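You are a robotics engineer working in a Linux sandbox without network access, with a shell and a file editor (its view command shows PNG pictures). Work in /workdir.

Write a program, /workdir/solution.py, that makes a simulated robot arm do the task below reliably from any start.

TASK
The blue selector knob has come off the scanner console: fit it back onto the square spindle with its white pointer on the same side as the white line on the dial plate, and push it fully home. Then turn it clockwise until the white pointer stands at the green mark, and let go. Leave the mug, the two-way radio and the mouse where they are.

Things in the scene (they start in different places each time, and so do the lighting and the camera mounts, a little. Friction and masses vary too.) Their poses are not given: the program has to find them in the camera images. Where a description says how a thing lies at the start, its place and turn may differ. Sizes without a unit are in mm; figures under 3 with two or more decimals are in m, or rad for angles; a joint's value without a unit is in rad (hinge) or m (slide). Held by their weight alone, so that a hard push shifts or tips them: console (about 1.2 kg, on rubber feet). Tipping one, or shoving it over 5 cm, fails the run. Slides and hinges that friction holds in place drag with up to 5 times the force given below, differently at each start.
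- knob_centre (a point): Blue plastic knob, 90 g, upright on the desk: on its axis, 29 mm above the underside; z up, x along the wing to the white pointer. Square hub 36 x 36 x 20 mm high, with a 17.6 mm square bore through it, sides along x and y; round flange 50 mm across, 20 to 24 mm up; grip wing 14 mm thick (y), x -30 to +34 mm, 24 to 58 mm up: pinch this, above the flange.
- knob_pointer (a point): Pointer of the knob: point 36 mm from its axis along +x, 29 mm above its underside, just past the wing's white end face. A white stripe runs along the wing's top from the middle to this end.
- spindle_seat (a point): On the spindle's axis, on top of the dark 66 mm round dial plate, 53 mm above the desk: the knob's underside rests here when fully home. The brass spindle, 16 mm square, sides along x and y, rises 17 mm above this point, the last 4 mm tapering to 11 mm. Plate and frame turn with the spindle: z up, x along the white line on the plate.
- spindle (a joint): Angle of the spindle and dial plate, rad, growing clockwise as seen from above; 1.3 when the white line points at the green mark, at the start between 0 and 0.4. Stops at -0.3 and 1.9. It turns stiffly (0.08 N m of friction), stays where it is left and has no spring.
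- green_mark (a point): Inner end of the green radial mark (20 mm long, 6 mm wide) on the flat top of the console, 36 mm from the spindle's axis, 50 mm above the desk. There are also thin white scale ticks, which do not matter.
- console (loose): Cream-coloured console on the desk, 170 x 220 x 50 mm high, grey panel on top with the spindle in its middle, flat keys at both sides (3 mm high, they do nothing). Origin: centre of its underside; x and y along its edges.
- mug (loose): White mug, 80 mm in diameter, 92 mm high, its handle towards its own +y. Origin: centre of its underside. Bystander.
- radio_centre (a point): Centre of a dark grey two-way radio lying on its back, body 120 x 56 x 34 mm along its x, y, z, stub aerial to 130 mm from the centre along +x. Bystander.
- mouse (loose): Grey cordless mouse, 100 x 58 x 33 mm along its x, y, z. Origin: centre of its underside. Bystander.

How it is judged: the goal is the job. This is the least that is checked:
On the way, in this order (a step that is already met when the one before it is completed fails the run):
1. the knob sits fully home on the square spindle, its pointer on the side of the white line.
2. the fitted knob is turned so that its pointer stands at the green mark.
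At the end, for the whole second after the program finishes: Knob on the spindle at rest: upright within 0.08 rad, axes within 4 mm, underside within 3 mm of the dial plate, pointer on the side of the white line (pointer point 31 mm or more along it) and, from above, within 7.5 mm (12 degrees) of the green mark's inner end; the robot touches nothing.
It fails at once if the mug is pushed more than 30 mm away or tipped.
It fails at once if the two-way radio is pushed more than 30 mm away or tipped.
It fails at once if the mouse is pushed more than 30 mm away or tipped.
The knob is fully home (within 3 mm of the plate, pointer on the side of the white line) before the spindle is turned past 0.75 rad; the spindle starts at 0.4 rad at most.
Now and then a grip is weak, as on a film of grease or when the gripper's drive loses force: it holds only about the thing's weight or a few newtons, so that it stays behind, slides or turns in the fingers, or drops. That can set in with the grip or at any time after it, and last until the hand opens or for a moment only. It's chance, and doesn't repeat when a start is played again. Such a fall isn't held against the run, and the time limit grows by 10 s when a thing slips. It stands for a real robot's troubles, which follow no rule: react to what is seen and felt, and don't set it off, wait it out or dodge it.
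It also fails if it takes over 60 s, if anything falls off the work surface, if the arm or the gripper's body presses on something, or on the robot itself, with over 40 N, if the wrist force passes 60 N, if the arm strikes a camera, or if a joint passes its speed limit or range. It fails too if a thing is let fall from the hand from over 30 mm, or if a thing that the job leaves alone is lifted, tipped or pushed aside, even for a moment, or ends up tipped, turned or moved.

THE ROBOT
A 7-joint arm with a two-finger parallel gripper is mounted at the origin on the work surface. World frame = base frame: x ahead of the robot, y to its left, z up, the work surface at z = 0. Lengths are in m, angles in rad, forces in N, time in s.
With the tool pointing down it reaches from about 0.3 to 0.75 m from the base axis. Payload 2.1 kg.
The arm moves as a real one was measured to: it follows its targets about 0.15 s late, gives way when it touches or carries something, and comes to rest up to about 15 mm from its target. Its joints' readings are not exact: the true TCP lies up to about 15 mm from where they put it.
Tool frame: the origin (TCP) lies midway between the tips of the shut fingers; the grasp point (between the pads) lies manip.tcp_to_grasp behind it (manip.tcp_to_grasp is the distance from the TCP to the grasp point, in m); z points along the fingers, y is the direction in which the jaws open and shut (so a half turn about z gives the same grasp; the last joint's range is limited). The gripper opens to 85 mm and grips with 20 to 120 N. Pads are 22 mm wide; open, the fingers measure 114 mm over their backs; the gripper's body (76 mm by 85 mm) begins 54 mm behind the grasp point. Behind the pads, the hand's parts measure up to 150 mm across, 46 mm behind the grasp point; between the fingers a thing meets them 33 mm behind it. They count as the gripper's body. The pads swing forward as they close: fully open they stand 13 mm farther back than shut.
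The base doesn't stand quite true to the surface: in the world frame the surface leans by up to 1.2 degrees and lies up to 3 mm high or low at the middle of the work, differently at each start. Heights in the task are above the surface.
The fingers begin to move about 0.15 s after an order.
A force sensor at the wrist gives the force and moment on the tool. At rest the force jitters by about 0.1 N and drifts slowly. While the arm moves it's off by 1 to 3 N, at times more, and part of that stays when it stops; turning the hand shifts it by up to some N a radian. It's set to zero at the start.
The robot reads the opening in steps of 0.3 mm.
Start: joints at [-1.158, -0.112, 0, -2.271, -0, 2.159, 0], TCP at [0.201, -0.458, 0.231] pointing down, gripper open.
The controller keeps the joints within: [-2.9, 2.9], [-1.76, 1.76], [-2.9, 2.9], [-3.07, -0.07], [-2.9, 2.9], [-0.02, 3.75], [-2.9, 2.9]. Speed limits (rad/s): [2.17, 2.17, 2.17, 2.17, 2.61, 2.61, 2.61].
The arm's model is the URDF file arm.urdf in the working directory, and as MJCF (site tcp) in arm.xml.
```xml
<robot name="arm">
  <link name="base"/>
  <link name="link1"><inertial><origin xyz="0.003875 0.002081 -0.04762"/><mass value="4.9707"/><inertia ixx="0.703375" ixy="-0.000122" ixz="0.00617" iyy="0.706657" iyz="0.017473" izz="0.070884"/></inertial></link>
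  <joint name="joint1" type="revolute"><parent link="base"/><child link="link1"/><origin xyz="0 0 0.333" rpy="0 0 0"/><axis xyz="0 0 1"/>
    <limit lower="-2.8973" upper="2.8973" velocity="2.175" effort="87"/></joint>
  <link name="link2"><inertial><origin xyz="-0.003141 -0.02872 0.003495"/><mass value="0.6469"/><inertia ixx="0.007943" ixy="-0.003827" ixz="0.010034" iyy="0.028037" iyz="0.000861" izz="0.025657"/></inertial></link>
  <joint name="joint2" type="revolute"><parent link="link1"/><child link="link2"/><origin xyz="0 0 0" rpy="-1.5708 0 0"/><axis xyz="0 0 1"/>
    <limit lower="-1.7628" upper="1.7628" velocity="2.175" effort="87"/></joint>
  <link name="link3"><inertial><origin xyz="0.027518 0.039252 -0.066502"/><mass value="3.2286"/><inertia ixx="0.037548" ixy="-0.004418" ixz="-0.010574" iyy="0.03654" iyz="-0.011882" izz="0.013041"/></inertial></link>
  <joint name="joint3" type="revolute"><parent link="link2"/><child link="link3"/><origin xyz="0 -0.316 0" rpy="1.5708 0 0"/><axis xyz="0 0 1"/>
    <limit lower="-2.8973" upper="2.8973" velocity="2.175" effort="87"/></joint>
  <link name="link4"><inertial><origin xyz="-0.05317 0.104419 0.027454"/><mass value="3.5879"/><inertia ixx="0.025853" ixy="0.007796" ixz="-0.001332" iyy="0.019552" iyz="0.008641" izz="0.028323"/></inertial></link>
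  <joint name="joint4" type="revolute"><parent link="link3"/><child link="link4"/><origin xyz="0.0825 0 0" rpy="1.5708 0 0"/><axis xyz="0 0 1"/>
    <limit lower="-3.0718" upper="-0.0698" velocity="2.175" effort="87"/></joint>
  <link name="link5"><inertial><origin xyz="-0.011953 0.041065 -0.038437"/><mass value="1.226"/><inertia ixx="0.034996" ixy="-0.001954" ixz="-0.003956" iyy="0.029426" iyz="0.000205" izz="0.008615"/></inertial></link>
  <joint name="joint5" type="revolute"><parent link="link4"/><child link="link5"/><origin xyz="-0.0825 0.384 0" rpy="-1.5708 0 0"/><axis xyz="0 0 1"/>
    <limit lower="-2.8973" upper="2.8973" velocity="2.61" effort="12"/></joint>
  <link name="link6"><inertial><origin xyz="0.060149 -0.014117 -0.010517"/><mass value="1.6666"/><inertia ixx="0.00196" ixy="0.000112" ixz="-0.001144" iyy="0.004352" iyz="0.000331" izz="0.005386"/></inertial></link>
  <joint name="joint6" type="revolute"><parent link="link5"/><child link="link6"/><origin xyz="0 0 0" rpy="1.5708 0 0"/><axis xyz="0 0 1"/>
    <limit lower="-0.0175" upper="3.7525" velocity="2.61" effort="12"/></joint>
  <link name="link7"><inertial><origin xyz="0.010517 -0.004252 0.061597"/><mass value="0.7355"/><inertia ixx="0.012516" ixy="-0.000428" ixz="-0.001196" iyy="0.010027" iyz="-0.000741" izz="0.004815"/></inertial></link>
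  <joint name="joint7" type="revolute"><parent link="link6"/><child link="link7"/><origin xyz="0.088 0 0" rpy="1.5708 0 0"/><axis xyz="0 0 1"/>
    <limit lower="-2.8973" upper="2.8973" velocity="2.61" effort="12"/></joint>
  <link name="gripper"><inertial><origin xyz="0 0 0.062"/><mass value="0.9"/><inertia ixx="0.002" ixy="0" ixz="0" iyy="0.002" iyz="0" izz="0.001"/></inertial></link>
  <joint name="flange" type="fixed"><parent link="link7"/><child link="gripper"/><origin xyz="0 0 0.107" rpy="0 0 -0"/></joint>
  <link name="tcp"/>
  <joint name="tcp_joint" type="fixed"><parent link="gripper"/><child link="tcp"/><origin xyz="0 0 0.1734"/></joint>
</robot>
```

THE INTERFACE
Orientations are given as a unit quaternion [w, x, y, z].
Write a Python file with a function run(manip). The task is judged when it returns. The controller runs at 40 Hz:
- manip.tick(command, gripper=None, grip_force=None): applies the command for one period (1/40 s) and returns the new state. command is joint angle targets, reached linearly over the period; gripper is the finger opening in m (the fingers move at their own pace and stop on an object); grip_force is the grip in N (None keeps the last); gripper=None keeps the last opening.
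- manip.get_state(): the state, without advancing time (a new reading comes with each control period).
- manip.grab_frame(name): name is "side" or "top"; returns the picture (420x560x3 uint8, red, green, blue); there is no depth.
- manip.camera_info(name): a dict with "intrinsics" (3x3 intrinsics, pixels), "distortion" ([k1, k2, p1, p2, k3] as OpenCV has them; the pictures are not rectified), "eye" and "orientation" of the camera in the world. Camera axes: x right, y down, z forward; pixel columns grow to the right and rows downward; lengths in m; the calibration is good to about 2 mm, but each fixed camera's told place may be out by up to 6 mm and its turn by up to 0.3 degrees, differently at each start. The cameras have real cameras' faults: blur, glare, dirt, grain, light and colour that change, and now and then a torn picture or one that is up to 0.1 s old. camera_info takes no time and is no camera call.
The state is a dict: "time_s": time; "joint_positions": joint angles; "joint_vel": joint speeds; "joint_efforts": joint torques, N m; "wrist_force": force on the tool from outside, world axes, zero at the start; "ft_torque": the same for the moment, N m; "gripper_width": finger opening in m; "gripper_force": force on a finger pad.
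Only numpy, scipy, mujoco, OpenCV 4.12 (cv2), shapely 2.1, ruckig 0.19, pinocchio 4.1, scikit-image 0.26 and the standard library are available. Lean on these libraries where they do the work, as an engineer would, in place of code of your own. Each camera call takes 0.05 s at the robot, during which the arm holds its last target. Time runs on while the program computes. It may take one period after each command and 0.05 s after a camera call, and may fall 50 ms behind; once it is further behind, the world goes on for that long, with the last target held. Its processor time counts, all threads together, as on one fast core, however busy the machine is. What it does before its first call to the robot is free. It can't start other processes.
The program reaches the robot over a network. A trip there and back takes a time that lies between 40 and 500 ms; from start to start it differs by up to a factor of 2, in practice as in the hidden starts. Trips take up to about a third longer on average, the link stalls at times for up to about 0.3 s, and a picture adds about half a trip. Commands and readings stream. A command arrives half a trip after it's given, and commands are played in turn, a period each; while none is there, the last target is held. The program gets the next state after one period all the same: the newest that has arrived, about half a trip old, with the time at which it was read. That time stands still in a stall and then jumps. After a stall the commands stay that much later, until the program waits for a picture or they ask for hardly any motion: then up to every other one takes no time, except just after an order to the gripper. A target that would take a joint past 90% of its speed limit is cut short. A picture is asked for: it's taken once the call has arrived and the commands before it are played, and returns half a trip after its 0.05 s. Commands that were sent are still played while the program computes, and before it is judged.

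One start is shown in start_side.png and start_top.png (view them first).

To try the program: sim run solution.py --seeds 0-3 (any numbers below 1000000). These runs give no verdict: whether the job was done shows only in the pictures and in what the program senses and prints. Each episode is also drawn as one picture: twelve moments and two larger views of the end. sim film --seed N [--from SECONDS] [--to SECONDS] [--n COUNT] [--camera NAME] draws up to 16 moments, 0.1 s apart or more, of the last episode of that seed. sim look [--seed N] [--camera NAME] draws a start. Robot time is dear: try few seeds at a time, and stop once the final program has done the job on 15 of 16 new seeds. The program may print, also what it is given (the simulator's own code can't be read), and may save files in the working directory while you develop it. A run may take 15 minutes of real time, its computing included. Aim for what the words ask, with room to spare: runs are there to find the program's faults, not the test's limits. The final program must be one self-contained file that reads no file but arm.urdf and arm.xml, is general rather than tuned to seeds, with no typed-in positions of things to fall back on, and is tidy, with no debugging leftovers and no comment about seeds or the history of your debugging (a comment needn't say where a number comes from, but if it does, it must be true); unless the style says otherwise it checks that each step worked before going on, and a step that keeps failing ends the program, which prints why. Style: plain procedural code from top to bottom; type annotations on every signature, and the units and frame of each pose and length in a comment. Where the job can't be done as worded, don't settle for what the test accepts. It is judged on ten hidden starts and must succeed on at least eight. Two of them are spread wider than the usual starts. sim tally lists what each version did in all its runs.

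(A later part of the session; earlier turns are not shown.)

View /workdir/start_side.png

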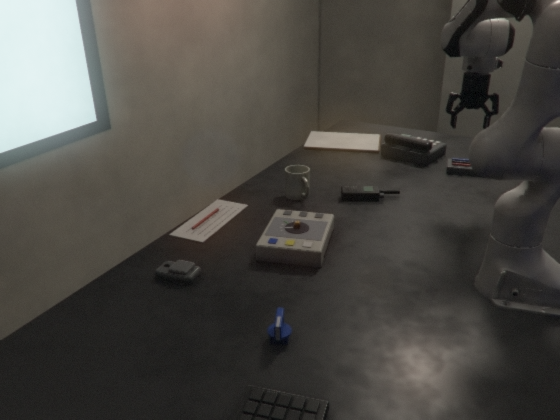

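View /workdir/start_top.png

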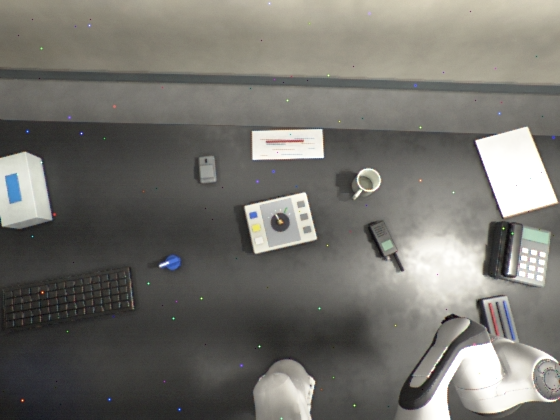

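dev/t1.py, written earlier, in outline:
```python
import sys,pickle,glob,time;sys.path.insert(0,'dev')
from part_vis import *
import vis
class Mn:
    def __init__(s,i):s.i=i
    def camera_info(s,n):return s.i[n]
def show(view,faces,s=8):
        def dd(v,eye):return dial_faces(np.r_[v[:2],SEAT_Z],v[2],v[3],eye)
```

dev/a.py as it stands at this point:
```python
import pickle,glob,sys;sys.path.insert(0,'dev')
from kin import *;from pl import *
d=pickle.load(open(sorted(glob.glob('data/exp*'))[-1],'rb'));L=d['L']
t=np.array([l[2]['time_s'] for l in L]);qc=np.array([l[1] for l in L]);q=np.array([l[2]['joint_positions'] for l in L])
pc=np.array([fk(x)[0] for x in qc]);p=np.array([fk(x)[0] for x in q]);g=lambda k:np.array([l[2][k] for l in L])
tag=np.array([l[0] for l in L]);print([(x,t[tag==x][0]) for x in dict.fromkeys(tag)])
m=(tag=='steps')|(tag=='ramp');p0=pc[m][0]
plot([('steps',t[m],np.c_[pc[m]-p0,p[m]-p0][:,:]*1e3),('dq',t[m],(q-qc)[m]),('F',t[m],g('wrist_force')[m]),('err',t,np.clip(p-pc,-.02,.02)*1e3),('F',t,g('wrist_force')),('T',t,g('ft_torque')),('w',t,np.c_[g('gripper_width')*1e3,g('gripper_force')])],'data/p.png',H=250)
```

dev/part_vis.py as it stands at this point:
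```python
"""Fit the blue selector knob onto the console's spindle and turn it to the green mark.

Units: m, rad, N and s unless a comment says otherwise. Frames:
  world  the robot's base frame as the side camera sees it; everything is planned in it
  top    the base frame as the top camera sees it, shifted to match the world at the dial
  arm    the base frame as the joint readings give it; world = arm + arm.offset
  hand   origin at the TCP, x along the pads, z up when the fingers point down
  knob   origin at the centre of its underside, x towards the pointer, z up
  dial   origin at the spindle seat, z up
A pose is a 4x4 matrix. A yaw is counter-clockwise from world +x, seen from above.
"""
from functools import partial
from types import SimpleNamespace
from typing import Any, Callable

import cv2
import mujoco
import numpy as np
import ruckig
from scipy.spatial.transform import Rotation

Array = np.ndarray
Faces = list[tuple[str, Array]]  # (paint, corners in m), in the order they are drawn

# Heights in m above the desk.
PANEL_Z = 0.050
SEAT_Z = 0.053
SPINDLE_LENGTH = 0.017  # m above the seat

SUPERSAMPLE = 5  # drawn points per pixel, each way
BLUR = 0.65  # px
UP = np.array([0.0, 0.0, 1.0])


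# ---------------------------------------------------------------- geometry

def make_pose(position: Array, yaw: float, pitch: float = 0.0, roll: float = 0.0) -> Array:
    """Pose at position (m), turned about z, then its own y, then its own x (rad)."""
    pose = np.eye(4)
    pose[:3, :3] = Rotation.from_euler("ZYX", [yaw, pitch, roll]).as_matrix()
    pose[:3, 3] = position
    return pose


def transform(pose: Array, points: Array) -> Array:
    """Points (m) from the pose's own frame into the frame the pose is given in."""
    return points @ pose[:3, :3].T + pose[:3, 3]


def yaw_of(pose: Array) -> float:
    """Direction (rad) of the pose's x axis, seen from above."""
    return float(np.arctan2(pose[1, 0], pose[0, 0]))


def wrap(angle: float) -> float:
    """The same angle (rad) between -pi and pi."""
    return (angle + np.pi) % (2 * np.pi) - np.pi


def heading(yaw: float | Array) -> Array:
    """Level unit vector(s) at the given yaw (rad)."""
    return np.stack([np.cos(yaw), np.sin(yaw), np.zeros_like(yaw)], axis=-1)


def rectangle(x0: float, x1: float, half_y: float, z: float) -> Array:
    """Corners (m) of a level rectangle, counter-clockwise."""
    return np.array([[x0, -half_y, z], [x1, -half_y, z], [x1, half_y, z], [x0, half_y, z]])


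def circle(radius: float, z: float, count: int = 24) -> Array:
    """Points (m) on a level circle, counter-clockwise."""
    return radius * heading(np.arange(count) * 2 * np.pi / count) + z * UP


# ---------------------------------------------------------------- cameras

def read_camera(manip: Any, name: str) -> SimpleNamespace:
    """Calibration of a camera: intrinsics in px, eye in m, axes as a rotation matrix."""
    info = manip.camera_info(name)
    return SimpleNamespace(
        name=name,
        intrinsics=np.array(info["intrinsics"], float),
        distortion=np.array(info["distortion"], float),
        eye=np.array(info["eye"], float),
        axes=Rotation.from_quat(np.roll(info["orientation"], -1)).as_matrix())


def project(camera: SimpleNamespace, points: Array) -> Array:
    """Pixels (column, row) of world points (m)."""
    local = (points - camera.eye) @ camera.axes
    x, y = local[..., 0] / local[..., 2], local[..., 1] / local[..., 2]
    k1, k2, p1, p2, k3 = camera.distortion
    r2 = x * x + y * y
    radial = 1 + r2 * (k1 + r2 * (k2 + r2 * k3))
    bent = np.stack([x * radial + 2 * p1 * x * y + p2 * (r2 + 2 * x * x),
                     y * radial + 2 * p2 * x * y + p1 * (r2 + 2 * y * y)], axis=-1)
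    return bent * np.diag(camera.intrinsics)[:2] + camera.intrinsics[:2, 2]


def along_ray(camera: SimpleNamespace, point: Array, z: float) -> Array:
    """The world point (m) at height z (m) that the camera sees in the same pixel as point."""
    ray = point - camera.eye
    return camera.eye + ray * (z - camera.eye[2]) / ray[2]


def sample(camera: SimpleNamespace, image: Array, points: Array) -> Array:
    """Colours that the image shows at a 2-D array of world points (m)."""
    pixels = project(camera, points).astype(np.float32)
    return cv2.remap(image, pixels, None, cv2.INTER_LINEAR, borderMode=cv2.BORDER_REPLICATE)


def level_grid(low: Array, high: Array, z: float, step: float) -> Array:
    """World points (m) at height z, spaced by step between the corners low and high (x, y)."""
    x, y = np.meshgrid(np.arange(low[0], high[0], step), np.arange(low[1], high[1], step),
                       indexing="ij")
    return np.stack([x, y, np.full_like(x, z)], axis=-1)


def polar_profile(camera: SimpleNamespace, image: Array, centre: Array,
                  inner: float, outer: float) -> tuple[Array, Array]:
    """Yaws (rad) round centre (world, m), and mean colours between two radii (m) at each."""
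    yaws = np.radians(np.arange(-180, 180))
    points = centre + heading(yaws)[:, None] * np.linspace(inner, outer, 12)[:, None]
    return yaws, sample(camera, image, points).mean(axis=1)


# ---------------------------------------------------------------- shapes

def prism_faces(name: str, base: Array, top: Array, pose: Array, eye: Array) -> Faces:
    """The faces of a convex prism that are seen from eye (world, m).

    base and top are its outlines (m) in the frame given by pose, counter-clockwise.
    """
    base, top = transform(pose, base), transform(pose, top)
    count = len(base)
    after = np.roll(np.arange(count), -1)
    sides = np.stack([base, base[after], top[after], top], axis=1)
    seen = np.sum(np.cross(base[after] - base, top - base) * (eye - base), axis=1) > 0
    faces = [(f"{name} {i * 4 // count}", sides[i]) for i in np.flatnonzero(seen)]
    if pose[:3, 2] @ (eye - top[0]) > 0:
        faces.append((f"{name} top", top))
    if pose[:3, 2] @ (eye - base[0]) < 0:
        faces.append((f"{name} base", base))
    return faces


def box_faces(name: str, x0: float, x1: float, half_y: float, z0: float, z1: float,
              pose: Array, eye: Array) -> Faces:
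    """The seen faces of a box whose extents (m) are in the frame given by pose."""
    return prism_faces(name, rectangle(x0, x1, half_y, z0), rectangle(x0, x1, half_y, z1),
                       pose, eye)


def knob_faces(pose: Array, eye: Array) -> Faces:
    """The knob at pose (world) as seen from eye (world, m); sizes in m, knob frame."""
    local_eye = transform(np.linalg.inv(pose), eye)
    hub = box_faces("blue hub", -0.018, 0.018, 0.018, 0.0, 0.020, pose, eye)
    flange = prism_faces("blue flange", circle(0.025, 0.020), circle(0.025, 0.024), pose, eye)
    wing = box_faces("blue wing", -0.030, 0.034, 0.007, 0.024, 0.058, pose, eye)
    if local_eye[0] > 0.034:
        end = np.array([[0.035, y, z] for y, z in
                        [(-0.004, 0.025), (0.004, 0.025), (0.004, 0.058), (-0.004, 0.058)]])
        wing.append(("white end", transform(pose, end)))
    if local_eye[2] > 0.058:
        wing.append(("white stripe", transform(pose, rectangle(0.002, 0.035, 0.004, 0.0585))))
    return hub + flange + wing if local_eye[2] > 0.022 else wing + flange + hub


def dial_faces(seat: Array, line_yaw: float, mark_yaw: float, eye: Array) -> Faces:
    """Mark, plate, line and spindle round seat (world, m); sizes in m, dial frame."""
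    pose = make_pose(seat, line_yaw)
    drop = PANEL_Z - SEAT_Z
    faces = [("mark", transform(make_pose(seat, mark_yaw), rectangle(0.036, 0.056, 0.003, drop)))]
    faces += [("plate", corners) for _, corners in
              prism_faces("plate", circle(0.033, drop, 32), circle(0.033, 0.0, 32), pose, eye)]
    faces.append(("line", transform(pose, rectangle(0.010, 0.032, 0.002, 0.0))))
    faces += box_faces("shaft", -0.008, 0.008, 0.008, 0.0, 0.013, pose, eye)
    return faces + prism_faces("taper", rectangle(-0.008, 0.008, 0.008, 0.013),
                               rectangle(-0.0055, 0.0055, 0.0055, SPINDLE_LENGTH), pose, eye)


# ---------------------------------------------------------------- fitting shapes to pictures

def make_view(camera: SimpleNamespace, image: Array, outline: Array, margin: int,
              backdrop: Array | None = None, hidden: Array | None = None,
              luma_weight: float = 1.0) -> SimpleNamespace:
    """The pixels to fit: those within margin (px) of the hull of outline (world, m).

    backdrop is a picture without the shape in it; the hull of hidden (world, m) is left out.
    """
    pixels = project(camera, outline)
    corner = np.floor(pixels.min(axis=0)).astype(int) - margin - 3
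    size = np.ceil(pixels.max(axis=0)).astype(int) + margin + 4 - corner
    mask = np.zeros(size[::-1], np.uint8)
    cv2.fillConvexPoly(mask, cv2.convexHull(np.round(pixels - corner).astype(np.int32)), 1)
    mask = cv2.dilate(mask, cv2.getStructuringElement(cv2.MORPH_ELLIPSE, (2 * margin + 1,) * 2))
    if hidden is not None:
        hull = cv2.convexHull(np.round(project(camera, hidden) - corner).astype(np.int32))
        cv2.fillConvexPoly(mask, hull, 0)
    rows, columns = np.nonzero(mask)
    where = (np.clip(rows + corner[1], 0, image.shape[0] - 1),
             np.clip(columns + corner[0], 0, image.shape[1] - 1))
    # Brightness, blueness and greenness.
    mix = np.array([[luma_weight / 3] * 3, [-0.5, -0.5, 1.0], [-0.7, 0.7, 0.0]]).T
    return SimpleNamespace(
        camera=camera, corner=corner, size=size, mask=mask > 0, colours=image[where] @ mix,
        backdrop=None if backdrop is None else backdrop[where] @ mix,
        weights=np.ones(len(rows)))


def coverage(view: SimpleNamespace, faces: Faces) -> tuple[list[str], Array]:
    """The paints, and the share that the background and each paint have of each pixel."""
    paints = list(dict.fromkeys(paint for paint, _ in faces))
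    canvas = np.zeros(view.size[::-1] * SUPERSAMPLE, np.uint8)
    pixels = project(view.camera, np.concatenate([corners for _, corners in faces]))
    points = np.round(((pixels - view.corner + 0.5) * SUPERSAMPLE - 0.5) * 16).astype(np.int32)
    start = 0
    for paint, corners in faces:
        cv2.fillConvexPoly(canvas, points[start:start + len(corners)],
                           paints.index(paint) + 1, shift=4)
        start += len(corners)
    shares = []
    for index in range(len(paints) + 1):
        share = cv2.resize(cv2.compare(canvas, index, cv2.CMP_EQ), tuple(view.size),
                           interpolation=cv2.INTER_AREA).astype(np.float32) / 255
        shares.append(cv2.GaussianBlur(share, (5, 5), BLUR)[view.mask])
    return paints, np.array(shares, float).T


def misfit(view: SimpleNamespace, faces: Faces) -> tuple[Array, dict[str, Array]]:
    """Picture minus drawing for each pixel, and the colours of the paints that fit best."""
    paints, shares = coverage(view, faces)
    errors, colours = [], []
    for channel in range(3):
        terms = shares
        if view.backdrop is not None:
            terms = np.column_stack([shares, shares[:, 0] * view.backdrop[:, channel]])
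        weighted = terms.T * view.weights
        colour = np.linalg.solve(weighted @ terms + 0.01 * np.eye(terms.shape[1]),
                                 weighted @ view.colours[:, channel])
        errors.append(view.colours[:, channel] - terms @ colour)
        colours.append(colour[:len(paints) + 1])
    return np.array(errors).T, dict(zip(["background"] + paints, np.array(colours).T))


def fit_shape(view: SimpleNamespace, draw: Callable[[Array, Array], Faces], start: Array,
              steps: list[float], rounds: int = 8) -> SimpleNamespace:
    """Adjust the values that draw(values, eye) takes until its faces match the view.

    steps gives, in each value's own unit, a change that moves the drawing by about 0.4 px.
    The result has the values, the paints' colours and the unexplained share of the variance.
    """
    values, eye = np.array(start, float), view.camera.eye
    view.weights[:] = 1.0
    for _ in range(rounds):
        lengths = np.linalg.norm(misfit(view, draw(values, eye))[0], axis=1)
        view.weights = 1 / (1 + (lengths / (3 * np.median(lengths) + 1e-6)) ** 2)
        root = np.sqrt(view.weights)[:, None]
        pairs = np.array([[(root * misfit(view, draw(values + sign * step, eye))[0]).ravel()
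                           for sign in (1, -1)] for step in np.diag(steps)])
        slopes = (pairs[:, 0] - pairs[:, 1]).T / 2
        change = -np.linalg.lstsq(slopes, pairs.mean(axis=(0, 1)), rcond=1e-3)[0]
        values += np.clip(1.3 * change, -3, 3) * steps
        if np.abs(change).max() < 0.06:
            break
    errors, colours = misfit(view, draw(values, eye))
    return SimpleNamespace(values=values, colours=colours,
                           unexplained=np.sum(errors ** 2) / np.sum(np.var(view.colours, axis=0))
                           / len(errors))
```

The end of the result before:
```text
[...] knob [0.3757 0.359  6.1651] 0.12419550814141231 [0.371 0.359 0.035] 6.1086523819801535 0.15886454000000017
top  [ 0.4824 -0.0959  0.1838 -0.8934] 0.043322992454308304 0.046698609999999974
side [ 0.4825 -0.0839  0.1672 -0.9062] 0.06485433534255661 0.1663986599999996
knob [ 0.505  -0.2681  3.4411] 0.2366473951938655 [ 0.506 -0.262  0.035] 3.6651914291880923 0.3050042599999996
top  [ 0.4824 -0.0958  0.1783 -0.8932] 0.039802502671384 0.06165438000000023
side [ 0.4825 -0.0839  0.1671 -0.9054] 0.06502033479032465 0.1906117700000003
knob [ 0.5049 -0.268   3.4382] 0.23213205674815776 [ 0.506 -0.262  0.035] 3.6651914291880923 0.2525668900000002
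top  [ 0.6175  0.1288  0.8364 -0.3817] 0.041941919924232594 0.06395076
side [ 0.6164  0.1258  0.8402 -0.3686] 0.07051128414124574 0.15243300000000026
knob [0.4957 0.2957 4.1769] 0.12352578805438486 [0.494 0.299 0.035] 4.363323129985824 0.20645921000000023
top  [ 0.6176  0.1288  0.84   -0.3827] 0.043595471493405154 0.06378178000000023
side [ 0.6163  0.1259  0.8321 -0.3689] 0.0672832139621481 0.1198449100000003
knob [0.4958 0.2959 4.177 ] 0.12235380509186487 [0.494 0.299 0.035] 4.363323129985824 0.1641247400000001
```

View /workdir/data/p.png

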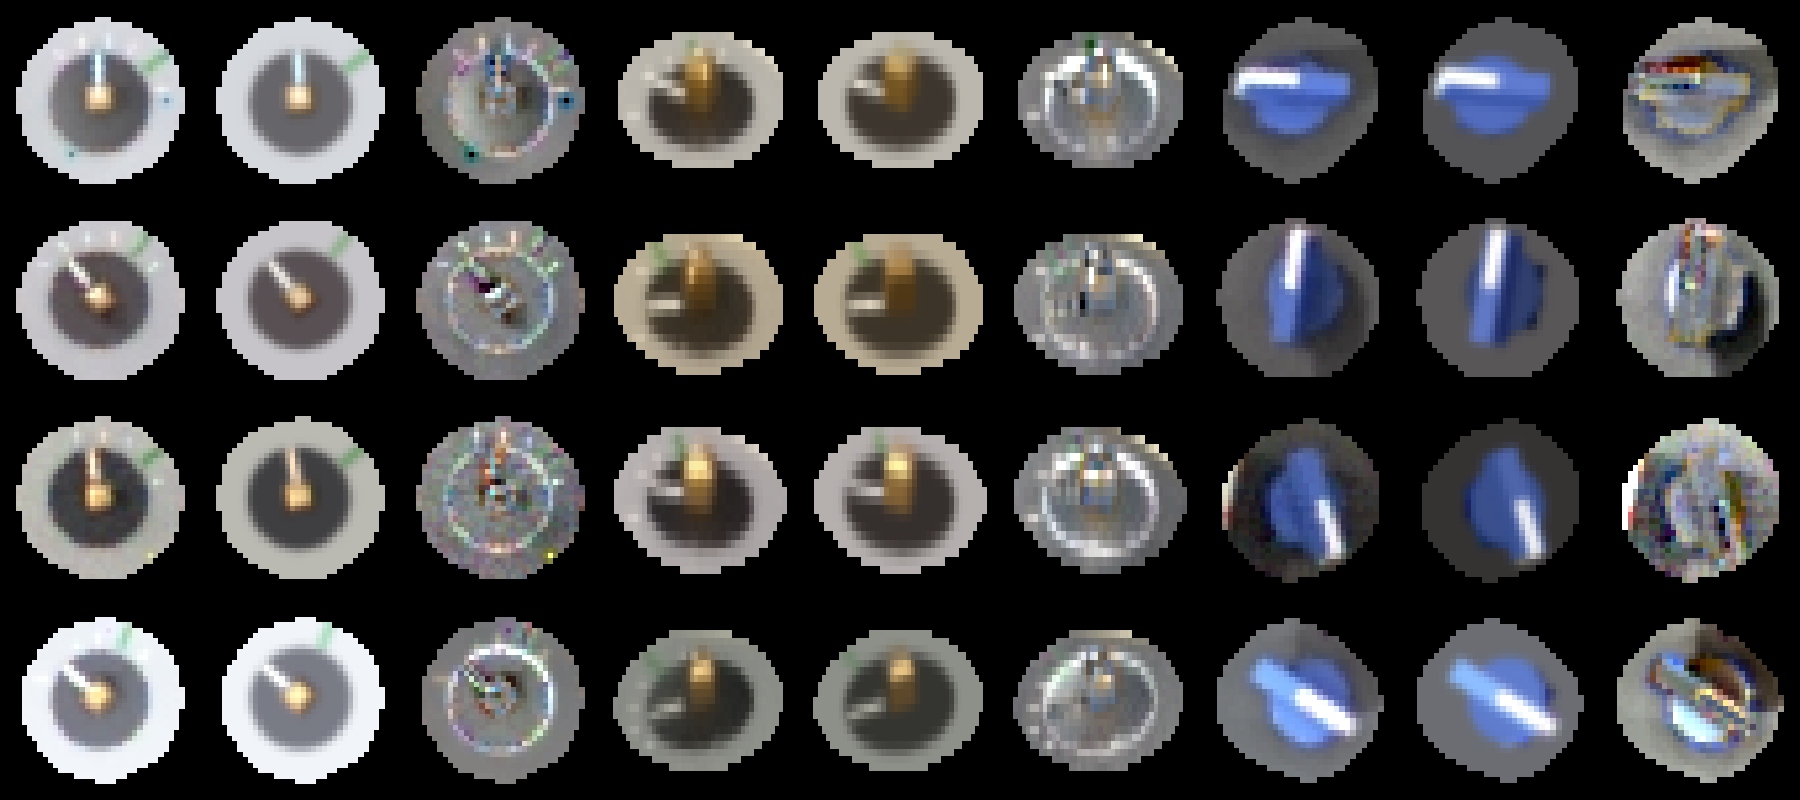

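```bash
cd /workdir; cat > dev/t2.py <<'E'
from t1 import *
import part_vis as pv
DS=[pickle.load(open(f,'rb')) for f in sorted(glob.glob('data/cap*'))]
X=[[0.643,0.0175,0.063,-0.94,0.6319,0.0244,0.6585,-0.1868,1.4633],[0.4585,0.0028,0.67,-0.6,0.4587,0.0035,0.3756,0.359,6.16],[0.4824,-0.0959,0.18,-0.89,0.4825,-0.0839,0.505,-0.268,3.44],[0.6175,0.1288,0.836,-0.38,0.6164,0.1258,0.4957,0.2957,4.177]]
def dd(v,eye):return dial_faces(np.r_[v[:2],SEAT_Z],v[2],v[3],eye)
def dk(v,eye):return knob_faces(make_pose(np.r_[v[:2],0],v[2]),eye)
for gam in(1,1.5,2.2):
  for bl in(0.35,0.5,0.65):
    pv.BLUR=bl;u=[];ly=[]
    for d,x in zip(DS,X):
        m=Mn(d['info']);top,side=read_camera(m,'top'),read_camera(m,'side');x=np.array(x)
        T,S=[255*(np.median(d[n],0).astype(np.float32)/255)**gam for n in('top','side')]
        a=fit_shape(make_view(top,T,np.r_[x[:2],SEAT_Z]+circle(0.05,0),0),dd,x[:4],[.0013,.0013,.06,.04])
        b=fit_shape(make_view(side,S,np.r_[x[4:6],SEAT_Z]+circle(0.047,0),0),dd,np.r_[x[4:6],x[2:4]],[.001,.002,.06,.04])
        k=np.r_[x[6:8],0];o=np.concatenate([c for _,c in dk(x[6:],top.eye)])
        c=fit_shape(make_view(top,T,o,2),dk,x[6:],[.0013,.0013,.06])
        u.append([a.unexplained,b.unexplained,c.unexplained]);ly.append(a.values[2]-b.values[2])
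    print(gam,bl,np.mean(u,0),np.array(ly),b.values[:2],c.values)
E
cd /workdir; PYTHONPATH=dev python3 dev/t2.py
```

```text
Traceback (most recent call last):
  File "/workdir/dev/t2.py", line 1, in <module>
    from t1 import *
  File "/workdir/dev/t1.py", line 2, in <module>
    from part_vis import *
  File "/workdir/dev/part_vis.py", line 16, in <module>
    import cv2
ModuleNotFoundError: No module named 'cv2'
```

```bash
cd /workdir; python3 dev/t2.py
```

```text
1 0.35 [0.0659 0.114  0.1232] [-0.0692  0.0451  0.0015 -0.0136] [0.6164 0.1257] [0.4956 0.2957 4.1773]
1 0.5 [0.0476 0.0864 0.1032] [-0.0769  0.0682  0.0004 -0.0057] [0.6164 0.1258] [0.4956 0.2958 4.1792]
1 0.65 [0.0425 0.0671 0.0908] [-0.0356  0.0856  0.0056  0.0049] [0.6163 0.126 ] [0.4957 0.2958 4.1825]
1.5 0.35 [0.0587 0.0951 0.1106] [-0.0381  0.0736  0.0066 -0.0079] [0.6162 0.1259] [0.4957 0.2957 4.1762]
1.5 0.5 [0.0438 0.0693 0.0934] [-0.0355  0.0838  0.0115  0.002 ] [0.6162 0.126 ] [0.4957 0.2958 4.1771]
1.5 0.65 [0.0402 0.0555 0.0864] [-0.0213  0.093   0.0219  0.0143] [0.616  0.1262] [0.4961 0.296  4.1684]
2.2 0.35 [0.0601 0.088  0.1132] [-0.018   0.0847  0.009   0.0064] [0.6158 0.1263] [0.4958 0.2957 4.1699]
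2.2 0.5 [0.048  0.0644 0.1006] [-0.0046  0.0983  0.0205  0.0148] [0.6159 0.1263] [0.4958 0.2958 4.1723]
2.2 0.65 [0.0473 0.0568 0.0993] [-0.0054  0.1205  0.0257  0.0197] [0.6159 0.1264] [0.4959 0.2957 4.1707]
```

```bash
cd /workdir; sed -i 's/^BLUR = 0.65  # px/BLUR = 0.7  # px\nGAMMA = 1.6  # pictures are raised to this power so that colours mix about linearly at edges/' dev/part_vis.py
python3 - <<'E'
s=open('/workdir/dev/part_vis.py').read()
s=s.replace('''SUPERSAMPLE =''','''GRIP_Z = 0.031  # m, fingertips above the knob's underside
TRAVEL_Z = 0.110  # m, lowest point of the hand or the held knob while it crosses the desk
OPENING = 0.042  # m, narrow so that the fingers fit between the knob and its neighbours
GRIP_FORCE = 80.0  # N

PERIOD = 0.025  # s
# The arm behaves like springs in the joints and at the flange, with dry friction in the joints.
JOINT_STIFFNESS = np.array([40.0, 30.0, 50.0, 25.0, 35.0, 25.0, 10.0])  # N m/rad
FLANGE_STIFFNESS = np.array([750.0] * 3 + [15.0] * 3)  # N/m, then N m/rad
JOINT_FRICTION = np.array([0.45, 1.1, 1.0, 1.0, 0.5, 0.85, 0.48])  # N m
PRESS_STIFFNESS = 900.0  # N/m, downwards at the TCP
FLANGE_TO_TCP = 0.1734  # m
WRIST_LIMIT = 2.82  # rad, the part of the last joint's range that is used

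SUPERSAMPLE =''')
open('/workdir/dev/part_vis.py','w').write(s)
E
cat > dev/part_task.py <<'E'


def best_start(view: SimpleNamespace, draw: Callable[[Array, Array], Faces],
               starts: list[Array]) -> Array:
    """Of the given values for draw, those whose faces match the view best."""
    costs = [np.linalg.norm(misfit(view, draw(start, view.camera.eye))[0], axis=1).sum()
             for start in starts]
    return starts[int(np.argmin(costs))]


def corners_of(faces: Faces) -> Array:
    """All corners (m) of the faces."""
    return np.concatenate([corners for _, corners in faces])


# ---------------------------------------------------------------- moving the arm

def hand_kinematics(arm: SimpleNamespace, joints: Array) -> tuple[Array, Array]:
    """Pose of the hand (arm frame) and the TCP's Jacobian at the given joint angles (rad)."""
    arm.data.qpos[:] = joints
    mujoco.mj_kinematics(arm.model, arm.data)
    mujoco.mj_comPos(arm.model, arm.data)
    jacobian = np.zeros((6, 7))
    mujoco.mj_jacSite(arm.model, arm.data, jacobian[:3], jacobian[3:], 0)
    pose = np.eye(4)
    pose[:3, :3] = arm.data.site_xmat[0].reshape(3, 3) * [1, -1, -1]
    pose[:3, 3] = arm.data.site_xpos[0]
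    return pose, jacobian


def hand_pose(arm: SimpleNamespace) -> Array:
    """Pose of the hand (world) by the newest joint readings."""
    pose = hand_kinematics(arm, arm.state["joint_positions"])[0]
    pose[:3, 3] += arm.offset
    return pose


def connect(manip: Any) -> SimpleNamespace:
    """The arm's record. Its goal is the TCP's x, y, z (world, m), yaw and pitch (rad)."""
    model = mujoco.MjModel.from_xml_path("arm.xml")
    state = manip.get_state()
    arm = SimpleNamespace(
        manip=manip, model=model, data=mujoco.MjData(model), state=state,
        joints=np.array(state["joint_positions"]), ticks=0, opening=state["gripper_width"],
        offset=np.zeros(3),  # m, world minus arm frame
        sag=np.zeros(3),  # m, where the TCP comes to rest minus where it is sent
        lifts=[0.0])  # N, upward force on the tool in each period so far
    pose = hand_pose(arm)
    arm.goal = np.append(pose[:3, 3], [yaw_of(pose), 0.0])
    return arm


def step(arm: SimpleNamespace, dither: bool = True) -> None:
    """Steer towards arm.goal for one period.

    Joints that move are helped against their friction; the others are shaken slightly, so
    that they do not stick short of their targets.
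    """
    wanted = make_pose(arm.goal[:3] - arm.offset - arm.sag, *arm.goal[3:])
    joints = arm.joints.copy()
    for _ in range(3):
        pose, jacobian = hand_kinematics(arm, joints)
        turn = Rotation.from_matrix(wanted[:3, :3] @ pose[:3, :3].T).as_rotvec()
        error = np.concatenate([wanted[:3, 3] - pose[:3, 3], turn, [-joints[2]]])
        rows = np.vstack([jacobian, np.eye(7)[2]])  # the third joint stays at zero
        joints += np.linalg.solve(rows.T @ rows + 1e-4 * np.eye(7), rows.T @ error)
    joints = np.clip(joints, arm.model.jnt_range[:, 0] + 0.05, arm.model.jnt_range[:, 1] - 0.05)
    moving = np.clip((joints - arm.joints) / PERIOD / 0.03, -1, 1)
    shake = 1.7 * np.sin(arm.ticks * np.pi / 3) if dither else 0.0
    torque = JOINT_FRICTION * (moving + (1 - np.abs(moving)) * shake)
    jacobian[:3] += np.cross(jacobian[3:].T, FLANGE_TO_TCP * pose[:3, 2]).T
    stiffness = np.diag(JOINT_STIFFNESS) + jacobian.T * FLANGE_STIFFNESS @ jacobian
    arm.state = arm.manip.tick(joints + np.linalg.solve(stiffness, torque),
                               arm.opening, GRIP_FORCE)
    arm.joints = joints
    arm.ticks += 1
    arm.lifts.append(arm.state["wrist_force"][2])


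def hold(arm: SimpleNamespace, seconds: float, dither: bool = True) -> None:
    """Stay at the goal for a while."""
    for _ in range(round(seconds / PERIOD)):
        step(arm, dither)


def move(arm: SimpleNamespace, goals: list[Array], speed: float = 0.4,
         turn_rate: float = 1.4) -> None:
    """Pass through goals (as arm.goal) at up to speed (m/s) and turn_rate (rad/s)."""
    planner, order, output = (ruckig.Ruckig(5, PERIOD), ruckig.InputParameter(5),
                              ruckig.OutputParameter(5))
    order.current_position = arm.goal.tolist()
    order.max_velocity = [speed] * 3 + [turn_rate, 0.6]
    order.max_acceleration = [0.9] * 3 + [4.0, 2.0]
    order.max_jerk = [6.0] * 3 + [25.0, 12.0]
    order.synchronization = ruckig.Synchronization.Phase
    for index, goal in enumerate(goals):
        order.target_position = goal.tolist()
        early = 0.2 if index + 1 < len(goals) else 0.0  # s, rounds the corners
        while True:
            planner.update(order, output)
            output.pass_to_input(order)
            arm.goal = np.array(output.new_position)
            step(arm)
            if output.time >= output.trajectory.duration - early:
                break


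def at_height(goal: Array, z: float) -> Array:
    """The same goal with the TCP at height z (world, m)."""
    return np.array([goal[0], goal[1], z, goal[3], goal[4]])


def descend(arm: SimpleNamespace, lowest: float, speed: float, force: float) -> bool:
    """Go down at speed (m/s) to height lowest (world, m), or until something is touched.

    On a touch, keep pressing with about force (N) and return True.
    """
    free = np.mean(arm.lifts[-12:])
    spare = round((arm.delay + 0.1) / PERIOD)
    while spare > 0:
        spare -= arm.goal[2] <= lowest
        arm.goal[2] = max(lowest, arm.goal[2] - speed * PERIOD)
        step(arm)
        if min(arm.lifts[-3:]) - free > 4.5:
            arm.goal[2] = hand_pose(arm)[2, 3] - force / PRESS_STIFFNESS
            return True
    return False


def photograph(arm: SimpleNamespace, camera: SimpleNamespace, count: int = 1) -> Array:
    """Bring the arm to rest and take the median of count pictures."""
    hold(arm, 0.15, dither=False)
    frames = [arm.manip.grab_frame(camera.name) for _ in range(count)]
    arm.state = arm.manip.get_state()
    return 255 * (np.median(frames, axis=0).astype(np.float32) / 255) ** GAMMA


def learn_sag(arm: SimpleNamespace) -> None:
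    """With the arm at rest and touching nothing, note how far it stands from its goal."""
    arm.sag = np.clip(arm.sag + hand_pose(arm)[:3, 3] - arm.goal[:3], -0.015, 0.015)


def shift_offset(arm: SimpleNamespace, shift: Array) -> None:
    """Note that the hand is shift (world, m) away from where it was thought to be."""
    arm.offset = arm.offset + shift
    arm.goal[:3] += shift


def open_hand(arm: SimpleNamespace) -> bool:
    """Open the fingers; True once they have."""
    arm.opening = OPENING
    for _ in range(round(2.0 / PERIOD)):
        step(arm)
        if arm.state["gripper_width"] > OPENING - 0.012:
            return True
    return False


def holds_wing(arm: SimpleNamespace) -> bool:
    """Whether the fingers stand about as far apart as the wing is thick."""
    return 0.010 < arm.state["gripper_width"] < 0.017


def close_hand(arm: SimpleNamespace) -> bool:
    """Shut the fingers; True if they grip the wing."""
    arm.opening = 0.0
    for _ in range(round(2.0 / PERIOD)):
        step(arm)
        if arm.state["gripper_width"] < 0.017:
            break
    hold(arm, 0.35)
    return holds_wing(arm)


# ---------------------------------------------------------------- finding things

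def blueness(colours: Array) -> Array:
    """How much bluer than grey the colours are."""
    return colours[..., 2] - colours[..., :2].max(axis=-1)


def draw_dial(values: Array, eye: Array) -> Faces:
    """The dial with its seat at x, y (world, m), and yaws (rad) of the line and the mark."""
    return dial_faces(np.append(values[:2], SEAT_Z), values[2], values[3], eye)


def draw_standing_knob(z: float, values: Array, eye: Array) -> Faces:
    """The upright knob with its underside at height z and at x, y (world, m), and its yaw."""
    return knob_faces(make_pose(np.append(values[:2], z), values[2]), eye)


def draw_held_knob(hand: Array, flip: float, values: Array, eye: Array) -> Faces:
    """The knob at x, z (hand frame, m) and pitch (rad), turned by flip (rad) in the hand."""
    return knob_faces(hand @ held_pose(flip, values), eye)


def held_pose(flip: float, values: Array) -> Array:
    """Pose (hand frame) of a knob at x, z (m) and pitch (rad), turned by flip (rad)."""
    return (make_pose(np.array([values[0], 0.0, values[1]]), 0.0, values[2])
            @ make_pose(np.zeros(3), flip))


def draw_fingertips(hand: Array, across: Array, values: Array, eye: Array) -> Faces:
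    """The shut fingers, moved from hand (world) by values (m) along across and upwards."""
    pose = hand.copy()
    pose[:3, 3] += values[0] * across + values[1] * UP
    return box_faces("finger", -0.011, 0.011, 0.007, 0.0, 0.045, pose, eye)


def find_dial(top: SimpleNamespace, image: Array) -> SimpleNamespace:
    """Fit the dial in the top picture: a dark disc on a light panel."""
    cell = 0.003  # m
    grid = level_grid(np.array([0.25, -0.5]), np.array([0.85, 0.5]), SEAT_Z, cell)
    grey = cv2.GaussianBlur(sample(top, image, grid).mean(axis=2), (0, 0), 1.0)
    rings = [np.sort([np.roll(grey, tuple(shift), axis=(0, 1)) for shift in
                      np.round(circle(radius, 0.0, 16)[:, :2] / cell).astype(int)], axis=0)
             for radius in (0.044, 0.023)]
    score = cv2.GaussianBlur(rings[0][1] - rings[1][-4], (0, 0), 1.5)
    seat = grid[np.unravel_index(score.argmax(), score.shape)]
    yaws, inside = polar_profile(top, image, seat, 0.015, 0.028)
    line_yaw = yaws[inside.min(axis=1).argmax()]
    yaws, outside = polar_profile(top, image, seat, 0.038, 0.054)
    green = outside[:, 1] - (outside[:, 0] + outside[:, 2]) / 2
    clockwise = np.abs(wrap(line_yaw - yaws - 1.1)) < 0.45
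    mark_yaw = line_yaw + wrap(yaws[clockwise][green[clockwise].argmax()] - line_yaw)
    view = make_view(top, image, seat + circle(0.052, 0.0), 0)
    return fit_shape(view, draw_dial, np.append(seat[:2], [line_yaw, mark_yaw]),
                     [0.0013, 0.0013, 0.06, 0.04])


def survey_console(arm: SimpleNamespace) -> SimpleNamespace | None:
    """Locate the dial in both cameras: seat (world, m), yaws (rad) of its line and its mark."""
    top, side = read_camera(arm.manip, "top"), read_camera(arm.manip, "side")
    began = arm.state["time_s"]
    top_image, side_image = photograph(arm, top, 2), photograph(arm, side, 2)
    arm.delay = (arm.state["time_s"] - began - 0.3) / 4  # s, about a trip there and back
    above = find_dial(top, top_image)
    seat = np.append(above.values[:2], SEAT_Z)
    view = make_view(side, side_image, seat + circle(0.055, 0.0), 0)
    shifts = level_grid(np.full(2, -0.024), np.full(2, 0.025), 0.0, 0.008).reshape(-1, 3)
    values = best_start(view, draw_dial, [above.values + np.append(s, 0.0) for s in shifts])
    for _ in range(2):
        view = make_view(side, side_image, np.append(values[:2], SEAT_Z) + circle(0.047, 0.0), 0)
        beside = fit_shape(view, draw_dial, np.append(values[:2], above.values[2:]),
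                           [0.001, 0.002, 0.06, 0.04])
        values = beside.values
    print("dial", above.values, above.unexplained, values, beside.unexplained, arm.delay)  # DEV
    if max(above.unexplained, beside.unexplained) > 0.3:
        return None
    top.eye[:2] += values[:2] - above.values[:2]
    return SimpleNamespace(
        top=top, side=side, top_image=top_image, side_image=side_image,
        seat=np.append(values[:2], SEAT_Z), mark_yaw=above.values[3],
        line_yaw=above.values[2] + np.clip((values[2] - above.values[2]) / 2, -0.05, 0.05))


def find_knob(scene: SimpleNamespace, image: Array) -> Array | None:
    """Pose (world) of the knob standing on the desk, from a top picture."""
    grid = level_grid(np.array([0.2, -0.58]), np.array([0.85, 0.58]), 0.035, 0.003)
    blue = blueness(sample(scene.top, image, grid))
    blue[np.linalg.norm(grid[..., :2] - scene.seat[:2], axis=-1) < 0.112] = np.median(blue)
    score = cv2.GaussianBlur(blue, (0, 0), 5) - cv2.GaussianBlur(blue, (0, 0), 15)
    centre = grid[np.unravel_index(score.argmax(), score.shape)]
    draw = partial(draw_standing_knob, 0.0)
    view = make_view(scene.top, image, centre + circle(0.042, 0.0), 1, luma_weight=0.5)
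    starts = [np.append(centre[:2] - 0.006 * heading(yaw)[:2] * -1, yaw)
              for yaw in np.arange(24) * np.pi / 12]
    values = best_start(view, draw, starts)
    for _ in range(2):
        view = make_view(scene.top, image, corners_of(draw(values, scene.top.eye)), 2,
                         luma_weight=0.5)
        fit = fit_shape(view, draw, values, [0.0013, 0.0013, 0.06])
        values = fit.values
    print("knob", values, fit.unexplained, fit.colours["white stripe"], fit.colours["blue wing top"])  # DEV
    return make_pose(np.append(values[:2], 0.0), values[2])


def sight_line(scene: SimpleNamespace) -> tuple[Array, Array]:
    """Level unit vectors (world) along and across the side camera's line of sight to the dial."""
    along = (scene.seat - scene.side.eye) * [1, 1, 0]
    along /= np.linalg.norm(along)
    return along, np.cross(along, UP)


def see_fingertips(arm: SimpleNamespace, scene: SimpleNamespace) -> Array | None:
    """A point (world, m) on the side camera's ray through the TCP of the shut fingers."""
    image = photograph(arm, scene.side)
    hand, across = hand_pose(arm), sight_line(scene)[1]
    draw = partial(draw_fingertips, hand, across)
    area = np.array([a * across + z * UP for a in (-0.035, 0.035) for z in (-0.03, 0.012)])
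    view = make_view(scene.side, image, hand[:3, 3] + area, 0, scene.side_image)
    steps = np.arange(-0.02, 0.021, 0.005)
    values = best_start(view, draw, [np.array([a, z]) for a in steps for z in steps])
    for _ in range(2):
        tip = hand[:3, 3] + values[0] * across + values[1] * UP
        area = np.array([a * across + z * UP for a in (-0.02, 0.02) for z in (-0.012, 0.012)])
        view = make_view(scene.side, image, tip + area, 0, scene.side_image)
        fit = fit_shape(view, draw, values, [0.001, 0.001])
        values = fit.values
    print("tips", values, fit.unexplained)  # DEV
    dev_view(view, draw(values, scene.side.eye))  # DEV
    if fit.unexplained > 0.3:
        return None
    return hand[:3, 3] + values[0] * across + values[1] * UP


def see_held_knob(arm: SimpleNamespace, scene: SimpleNamespace, flip: float,
                  guess: Array) -> Array | None:
    """x, z (hand frame, m) and pitch (rad) of the held knob, from a side picture."""
    image = photograph(arm, scene.side)
    hand, eye = hand_pose(arm), scene.side.eye
    draw = partial(draw_held_knob, hand, flip)
    near = np.sign(hand[:3, 1] @ (eye - hand[:3, 3]))
    finger = transform(hand, np.array([[x * sign, y * near, z] for sign in (-1, 1) for x, y, z in [
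        (0.013, 0.006, -0.002), (0.013, 0.016, -0.002), (0.016, 0.006, 0.06), (0.016, 0.05, 0.06)]]))
    view = make_view(scene.side, image, corners_of(draw(guess, eye)), 7, scene.side_image,
                     finger, luma_weight=0.1)
    steps = np.arange(-0.015, 0.016, 0.005)
    values = best_start(view, draw, [guess + [x, z, 0.0] for x in steps for z in steps])
    for _ in range(2):
        view = make_view(scene.side, image, corners_of(draw(values, eye)), 2, scene.side_image,
                         finger, luma_weight=0.3)
        fit = fit_shape(view, draw, values, [0.001, 0.001, 0.04])
        values = fit.values
    print("held", arm.state["time_s"], values, fit.unexplained, (hand @ held_pose(flip, values))[:3, 3] - scene.seat, arm.state["gripper_force"], arm.state["wrist_force"])  # DEV
    dev_view(view, draw(values, eye))  # DEV
    return values if fit.unexplained < 0.4 else None


# ---------------------------------------------------------------- the steps of the job

def calibrate_hand(arm: SimpleNamespace, scene: SimpleNamespace) -> bool:
    """Find arm.offset: the side camera gives a ray to the fingertips, a touch their height."""
    spot = scene.seat + 0.058 * sight_line(scene)[1]  # on the panel, clear of the plate
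    goal = np.append(spot, [scene.line_yaw, 0.0])
    arm.opening = 0.0
    move(arm, [at_height(goal, TRAVEL_Z + 0.015), at_height(goal, PANEL_Z + 0.025)])
    hold(arm, 0.4)
    tip = see_fingertips(arm, scene)
    if tip is None:
        return False
    learn_sag(arm)
    print("sag", arm.sag)  # DEV
    believed = hand_pose(arm)[:3, 3]
    across = sight_line(scene)[1]
    move(arm, [arm.goal - np.append(across * (across @ (tip - believed)), [0.0, 0.0])])
    if not descend(arm, PANEL_Z - 0.03, 0.02, 5.0):
        return False
    hold(arm, 0.15)
    height = PANEL_Z + believed[2] - hand_pose(arm)[2, 3]
    shift_offset(arm, along_ray(scene.side, tip, height) - believed)
    print("offset", arm.state["time_s"], arm.offset)  # DEV
    return True


def choose_flip(scene: SimpleNamespace) -> float:
    """Turn (0 or pi, rad) of the knob in the hand that leaves the wrist most room at the dial."""
    middle = (scene.line_yaw + scene.mark_yaw) / 2 - np.arctan2(scene.seat[1], scene.seat[0])
    return 0.0 if abs(wrap(middle)) < np.pi / 2 else np.pi


def reachable_yaw(position: Array, yaw: float) -> float:
    """The hand's yaw (rad) nearest to yaw that the wrist can take at position (world, m)."""
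    bearing = np.arctan2(position[1], position[0])
    return bearing + np.clip(wrap(yaw - bearing), -WRIST_LIMIT, WRIST_LIMIT)


def goal_for(knob: Array, yaw: float, flip: float, held: Array) -> Array:
    """The goal that puts the held knob's underside at knob (world, m), upright, at yaw (rad)."""
    yaw = reachable_yaw(knob, yaw - flip)
    pitch = -held[2] if abs(held[2]) > 0.04 else 0.0
    reach = transform(make_pose(np.zeros(3), yaw, pitch), np.array([held[0], 0.0, held[1]]))
    return np.append(knob - reach, [yaw, pitch])


def grasp(arm: SimpleNamespace, knob: Array, flip: float) -> bool:
    """Pinch the wing of the knob that stands at the given pose (world)."""
    goal = goal_for(knob[:3, 3], yaw_of(knob), flip, np.array([0.0, -GRIP_Z, 0.0]))
    clear = max(TRAVEL_Z, knob[2, 3] + 0.075)
    arm.opening = OPENING
    move(arm, [at_height(arm.goal, clear), at_height(goal, clear),
               at_height(goal, knob[2, 3] + 0.07)])
    hold(arm, 0.2)
    if descend(arm, goal[2], 0.05, 2.0):
        print("blocked", hand_pose(arm)[:3, 3] - goal[:3])  # DEV
        if hand_pose(arm)[2, 3] > goal[2] + 0.012:
            return False
        arm.goal[2] += 0.006
    return close_hand(arm)


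def wriggle(arm: SimpleNamespace) -> None:
    """Circle and twist a little, so that the spindle's taper finds the bore."""
    centre = arm.goal.copy()
    for phase in np.linspace(0, 1, round(1.2 / PERIOD)):
        size, angle = np.sin(np.pi * phase) ** 0.5, 4 * np.pi * phase
        arm.goal = centre + np.nan_to_num(size) * np.array(
            [0.004 * np.cos(angle), 0.004 * np.sin(angle), 0.0, 0.12 * np.sin(angle / 2), 0.0])
        step(arm)
    arm.goal = centre


def fit_knob(arm: SimpleNamespace, scene: SimpleNamespace, flip: float) -> Array | None:
    """Carry the held knob to the spindle and push it home; returns how it sits in the hand."""
    held = np.array([0.0, -GRIP_Z, 0.0])
    goal = goal_for(scene.seat + (SPINDLE_LENGTH + 0.018) * UP, scene.line_yaw, flip, held)
    move(arm, [at_height(arm.goal, TRAVEL_Z + GRIP_Z), at_height(goal, TRAVEL_Z + GRIP_Z), goal],
         speed=0.3)
    hold(arm, 0.4)
    held = see_held_knob(arm, scene, flip, held)
    if held is None or not holds_wing(arm):
        return None
    learn_sag(arm)
    print("sag", arm.sag)  # DEV
    for _ in range(4):
        home = goal_for(scene.seat, scene.line_yaw, flip, held)
        above = at_height(home, home[2] + SPINDLE_LENGTH + 0.007)
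        move(arm, [at_height(arm.goal, max(arm.goal[2], above[2])), above])
        hold(arm, 0.3)
        descend(arm, home[2] - 0.02, 0.02, 8.0)
        hold(arm, 0.3)
        print("touch", hand_pose(arm)[:3, 3] - home[:3])  # DEV
        if hand_pose(arm)[2, 3] > home[2] + 0.006:
            wriggle(arm)
        move(arm, [at_height(arm.goal, hand_pose(arm)[2, 3] - 12.0 / PRESS_STIFFNESS)])
        hold(arm, 0.2)
        held = see_held_knob(arm, scene, flip, held)
        if held is None or not holds_wing(arm):
            return None
        seen = (hand_pose(arm) @ held_pose(flip, held))[:3, 3]
        resting = SEAT_Z if seen[2] < SEAT_Z + SPINDLE_LENGTH / 2 else SEAT_Z + SPINDLE_LENGTH
        underside = along_ray(scene.side, seen, resting)
        print("under", underside - scene.seat)  # DEV
        if resting == SEAT_Z and np.linalg.norm(underside - scene.seat) < 0.004:
            shift_offset(arm, scene.seat - seen)
            return held
        shift_offset(arm, underside - seen)
    return None


def turn_knob(arm: SimpleNamespace, scene: SimpleNamespace, flip: float, held: Array) -> None:
    """Turn the seated knob to the mark, pressing it lightly onto the plate."""
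    goal = goal_for(scene.seat - 6.0 / PRESS_STIFFNESS * UP, scene.mark_yaw, flip, held)
    move(arm, [goal], turn_rate=0.8)
    hold(arm, arm.delay + 0.2)
    print("turn", wrap(goal[3] - yaw_of(hand_pose(arm))), arm.state["gripper_width"], arm.state["gripper_force"], arm.state["ft_torque"])  # DEV
    goal[3] += np.clip(wrap(goal[3] - yaw_of(hand_pose(arm))), -0.08, 0.08)
    move(arm, [goal])
    hold(arm, 0.2)


def draw_seated_knob(seat: Array, across: Array, values: Array, eye: Array) -> Faces:
    """The knob moved from seat (world, m) along across and upwards (m), and its yaw (rad)."""
    return knob_faces(make_pose(seat + values[0] * across + values[1] * UP, values[2]), eye)


def run(manip: Any) -> None:
    """Do the job."""
    np.set_printoptions(precision=4, suppress=True)  # DEV
    arm = connect(manip)
    scene = survey_console(arm)
    knob = find_knob(scene, scene.top_image)
    if not calibrate_hand(arm, scene):
        return print("calib failed")
    flip = choose_flip(scene)
    if not grasp(arm, knob, flip):
        return print("grasp failed", arm.state)
    print("grasped", arm.state["time_s"], arm.state["gripper_force"], arm.state["gripper_width"])
    held = fit_knob(arm, scene, flip)
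    if held is None:
        return print("fit failed", arm.state)
    turn_knob(arm, scene, flip, held)
    move(arm, [at_height(arm.goal, hand_pose(arm)[2, 3] + 0.001)])
    open_hand(arm)
    move(arm, [at_height(arm.goal, 0.19)])
    image = photograph(arm, scene.side)
    draw = partial(draw_seated_knob, scene.seat, sight_line(scene)[1])
    v = np.array([0, 0, scene.mark_yaw])
    view = make_view(scene.side, image, corners_of(draw(v, scene.side.eye)), 2, scene.side_image, luma_weight=0.3)
    fit = fit_shape(view, draw, v, [0.001, 0.001, 0.03])
    dev_view(view, draw(fit.values, scene.side.eye))  # DEV
    print("final", fit.values - v, fit.unexplained)
E
cat > dev/wrap.py <<'E'

import pickle as _p, time as _t, os as _o
_V=[]
def dev_view(view,faces):
    e,_=misfit(view,faces);_V.append((view.mask,view.colours,e))
class _Log:
    def __init__(s,m): s.m=m;s.L=[];s.F=[];s.tcp_to_grasp=m.tcp_to_grasp
    def tick(s,q,g=None,f=None):
        r=s.m.tick(q,g,f);s.L.append((g,np.array(q),r));return r
    def get_state(s): return s.m.get_state()
    def camera_info(s,n): return s.m.camera_info(n)
    def grab_frame(s,n):
        im=s.m.grab_frame(n);s.F.append((len(s.L),n,im,s.m.get_state()));return im
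_run=run
def run(manip):
    np.set_printoptions(precision=4, suppress=True, linewidth=200)
    m=_Log(manip)
    try: _run(m)
    finally:
        info={n:manip.camera_info(n) for n in('side','top')}
        name='data/run_%05d.pkl'%(abs(info['top']['eye'][0]*1e7)%1e5);print(name)
        _p.dump(dict(L=m.L,F=m.F,V=_V,info=info),open(name,'wb'))
E
cat > dev/build.sh <<'E'
cd /workdir; cat dev/part_vis.py dev/part_task.py dev/wrap.py > dev/dbg.py; cat dev/part_vis.py dev/part_task.py | grep -v '# DEV$' > solution.py
E
sh dev/build.sh; sim run dev/dbg.py --seeds 0-2
```

```text
seed 0: ran (22.93 s, 0.83 s of it while the program computed)
  peaks (forces smoothed over 0.04 s; joint_speed as a share of its limit): {'wrist_N': 13.58, 'joint_speed': 0.64}
  printed:
    dial [ 0.643   0.0175  0.0494 -0.9412] 0.04461008697736982 [ 0.6315  0.025   0.0774 -0.9282] 0.06985364448163395 0.14582499999999998
    knob [ 0.6468 -0.1789  1.4502] 0.08862821027847306 [138.7002 -22.0973  -1.5831] [ 56.1254 126.3966  21.3366]
    tips [ 0.0057 -0.0167] 0.13540495302028482
    sag [ 0.0016  0.0007 -0.0036]
    offset 5.8417 [-0.0125  0.0117 -0.0087]
    grasped 10.3 81.30218267440796 0.012446
    held 13.4917 [-0.0065 -0.0342  0.0024] 0.08113146082038852 [-0.0076 -0.0006  0.0309] 80.86930632591248 [-1.7508 -0.5038 -1.1262]
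    sag [ 0.0004  0.0004 -0.0045]
    touch [ 0.0002 -0.0003 -0.0004]
    held 17.0917 [-0.0064 -0.0341 -0.004 ] 0.07201573185810448 [ 0.0005 -0.0002 -0.0006] 82.88767218589783 [-5.7253 -1.8069 12.7629]
    under [-0.0001  0.0007  0.    ]
    turn -0.014289209296194816 0.012446 82.16375827789307 [0.7387 0.0735 0.0852]
    final [ 0.0002 -0.0014  0.0496] 0.03963814990429283
    data/run_94093.pkl
seed 1: ran (30.13 s, 0.94 s of it while the program computed)
  peaks (forces smoothed over 0.04 s; joint_speed as a share of its limit): {'wrist_N': 12.51, 'joint_speed': 0.59}
  printed:
    dial [ 0.6173  0.1291  0.8225 -0.3869] 0.03490330733873343 [ 0.616   0.1263  0.8082 -0.3689] 0.0536557582258767 0.14582499999999998
    knob [0.4943 0.2929 4.1766] 0.12116210626363921 [140.7177 -32.0155  -8.9206] [ 87.1111 133.6549  42.5865]
    tips [ 0.0071 -0.0107] 0.06659194848503204
    sag [ 0.0003  0.001  -0.0033]
    offset 6.1917 [-0.0107  0.0052 -0.0055]
    grasped 11.7417 81.30090951919556 0.0127
    held 16.025 [-0.007  -0.0331  0.0294] 0.06406875738948518 [-0.0038 -0.0045  0.0315] 81.10087394714355 [-0.2181  1.4946 -0.8412]
    sag [ 0.0012  0.0015 -0.0047]
    touch [-0.0008 -0.001   0.0138]
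    held 20.1833 [-0.0072 -0.0332  0.0288] 0.07599757467779399 [ 0.0011 -0.0005  0.0133] 82.80768513679504 [-0.9033  0.8817  9.9636]
    under [-0.0026  0.0056  0.017 ]
    touch [-0.0005 -0.      0.0006]
    held 23.7917 [-0.0077 -0.032   0.0424] 0.08887167532343826 [-0.0003  0.0003  0.0015] 83.17704677581787 [-2.8559  1.1397 12.3334]
    under [ 0.0012 -0.0021  0.    ]
    turn -0.024725608107457386 0.0127 81.95043683052063 [0.3519 0.708  0.3359]
    final [-0.0006 -0.0008 -0.0048] 0.05969677516679816
    data/run_16018.pkl
seed 2: ran (25.46 s, 0.68 s of it while the program computed)
  peaks (forces smoothed over 0.04 s; joint_speed as a share of its limit): {'wrist_N': 15.41, 'joint_speed': 0.51}
  printed:
    dial [ 0.4822 -0.0959  0.1812 -0.8896] 0.04935738145983495 [ 0.482  -0.0835  0.1525 -0.9022] 0.05077028596945472 0.14582499999999998
    knob [ 0.5045 -0.2552  3.46  ] 0.08777759684264369 [117.8489   6.7118  -0.5269] [38.3203 89.8573 13.8476]
    tips [-0.0035 -0.0098] 0.10953119458822154
    sag [ 0.0006 -0.0001 -0.0032]
    offset 5.725 [-0.0019  0.0155 -0.0023]
    grasped 11.3333 81.2368905544281 0.012446
    held 15.675 [-0.0001 -0.0346  0.0458] 0.08753585997080061 [-0.0011  0.      0.0299] 80.85246205329895 [ 0.0193  0.6161 -0.8831]
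    sag [-0.0003 -0.0001 -0.0046]
    touch [ 0.0013 -0.0016 -0.0014]
    held 19.5083 [-0.0001 -0.0341  0.0401] 0.08451553977186943 [ 0.0017 -0.0015 -0.001 ] 83.0451500415802 [-3.8954 -0.1303 13.7575]
    under [0.001  0.0002 0.    ]
    turn -0.020706484819475346 0.012446 81.19463682174683 [ 0.2967 -0.4451  0.2218]
    final [-0.0003 -0.0011  0.0046] 0.07459097488835922
    data/run_86376.pkl
seed 0 drawn, picture: /workdir/pics/film_8_0.png
seed 1 drawn, picture: /workdir/pics/film_8_1.png
seed 2 drawn, picture: /workdir/pics/film_8_2.png
3 run
```

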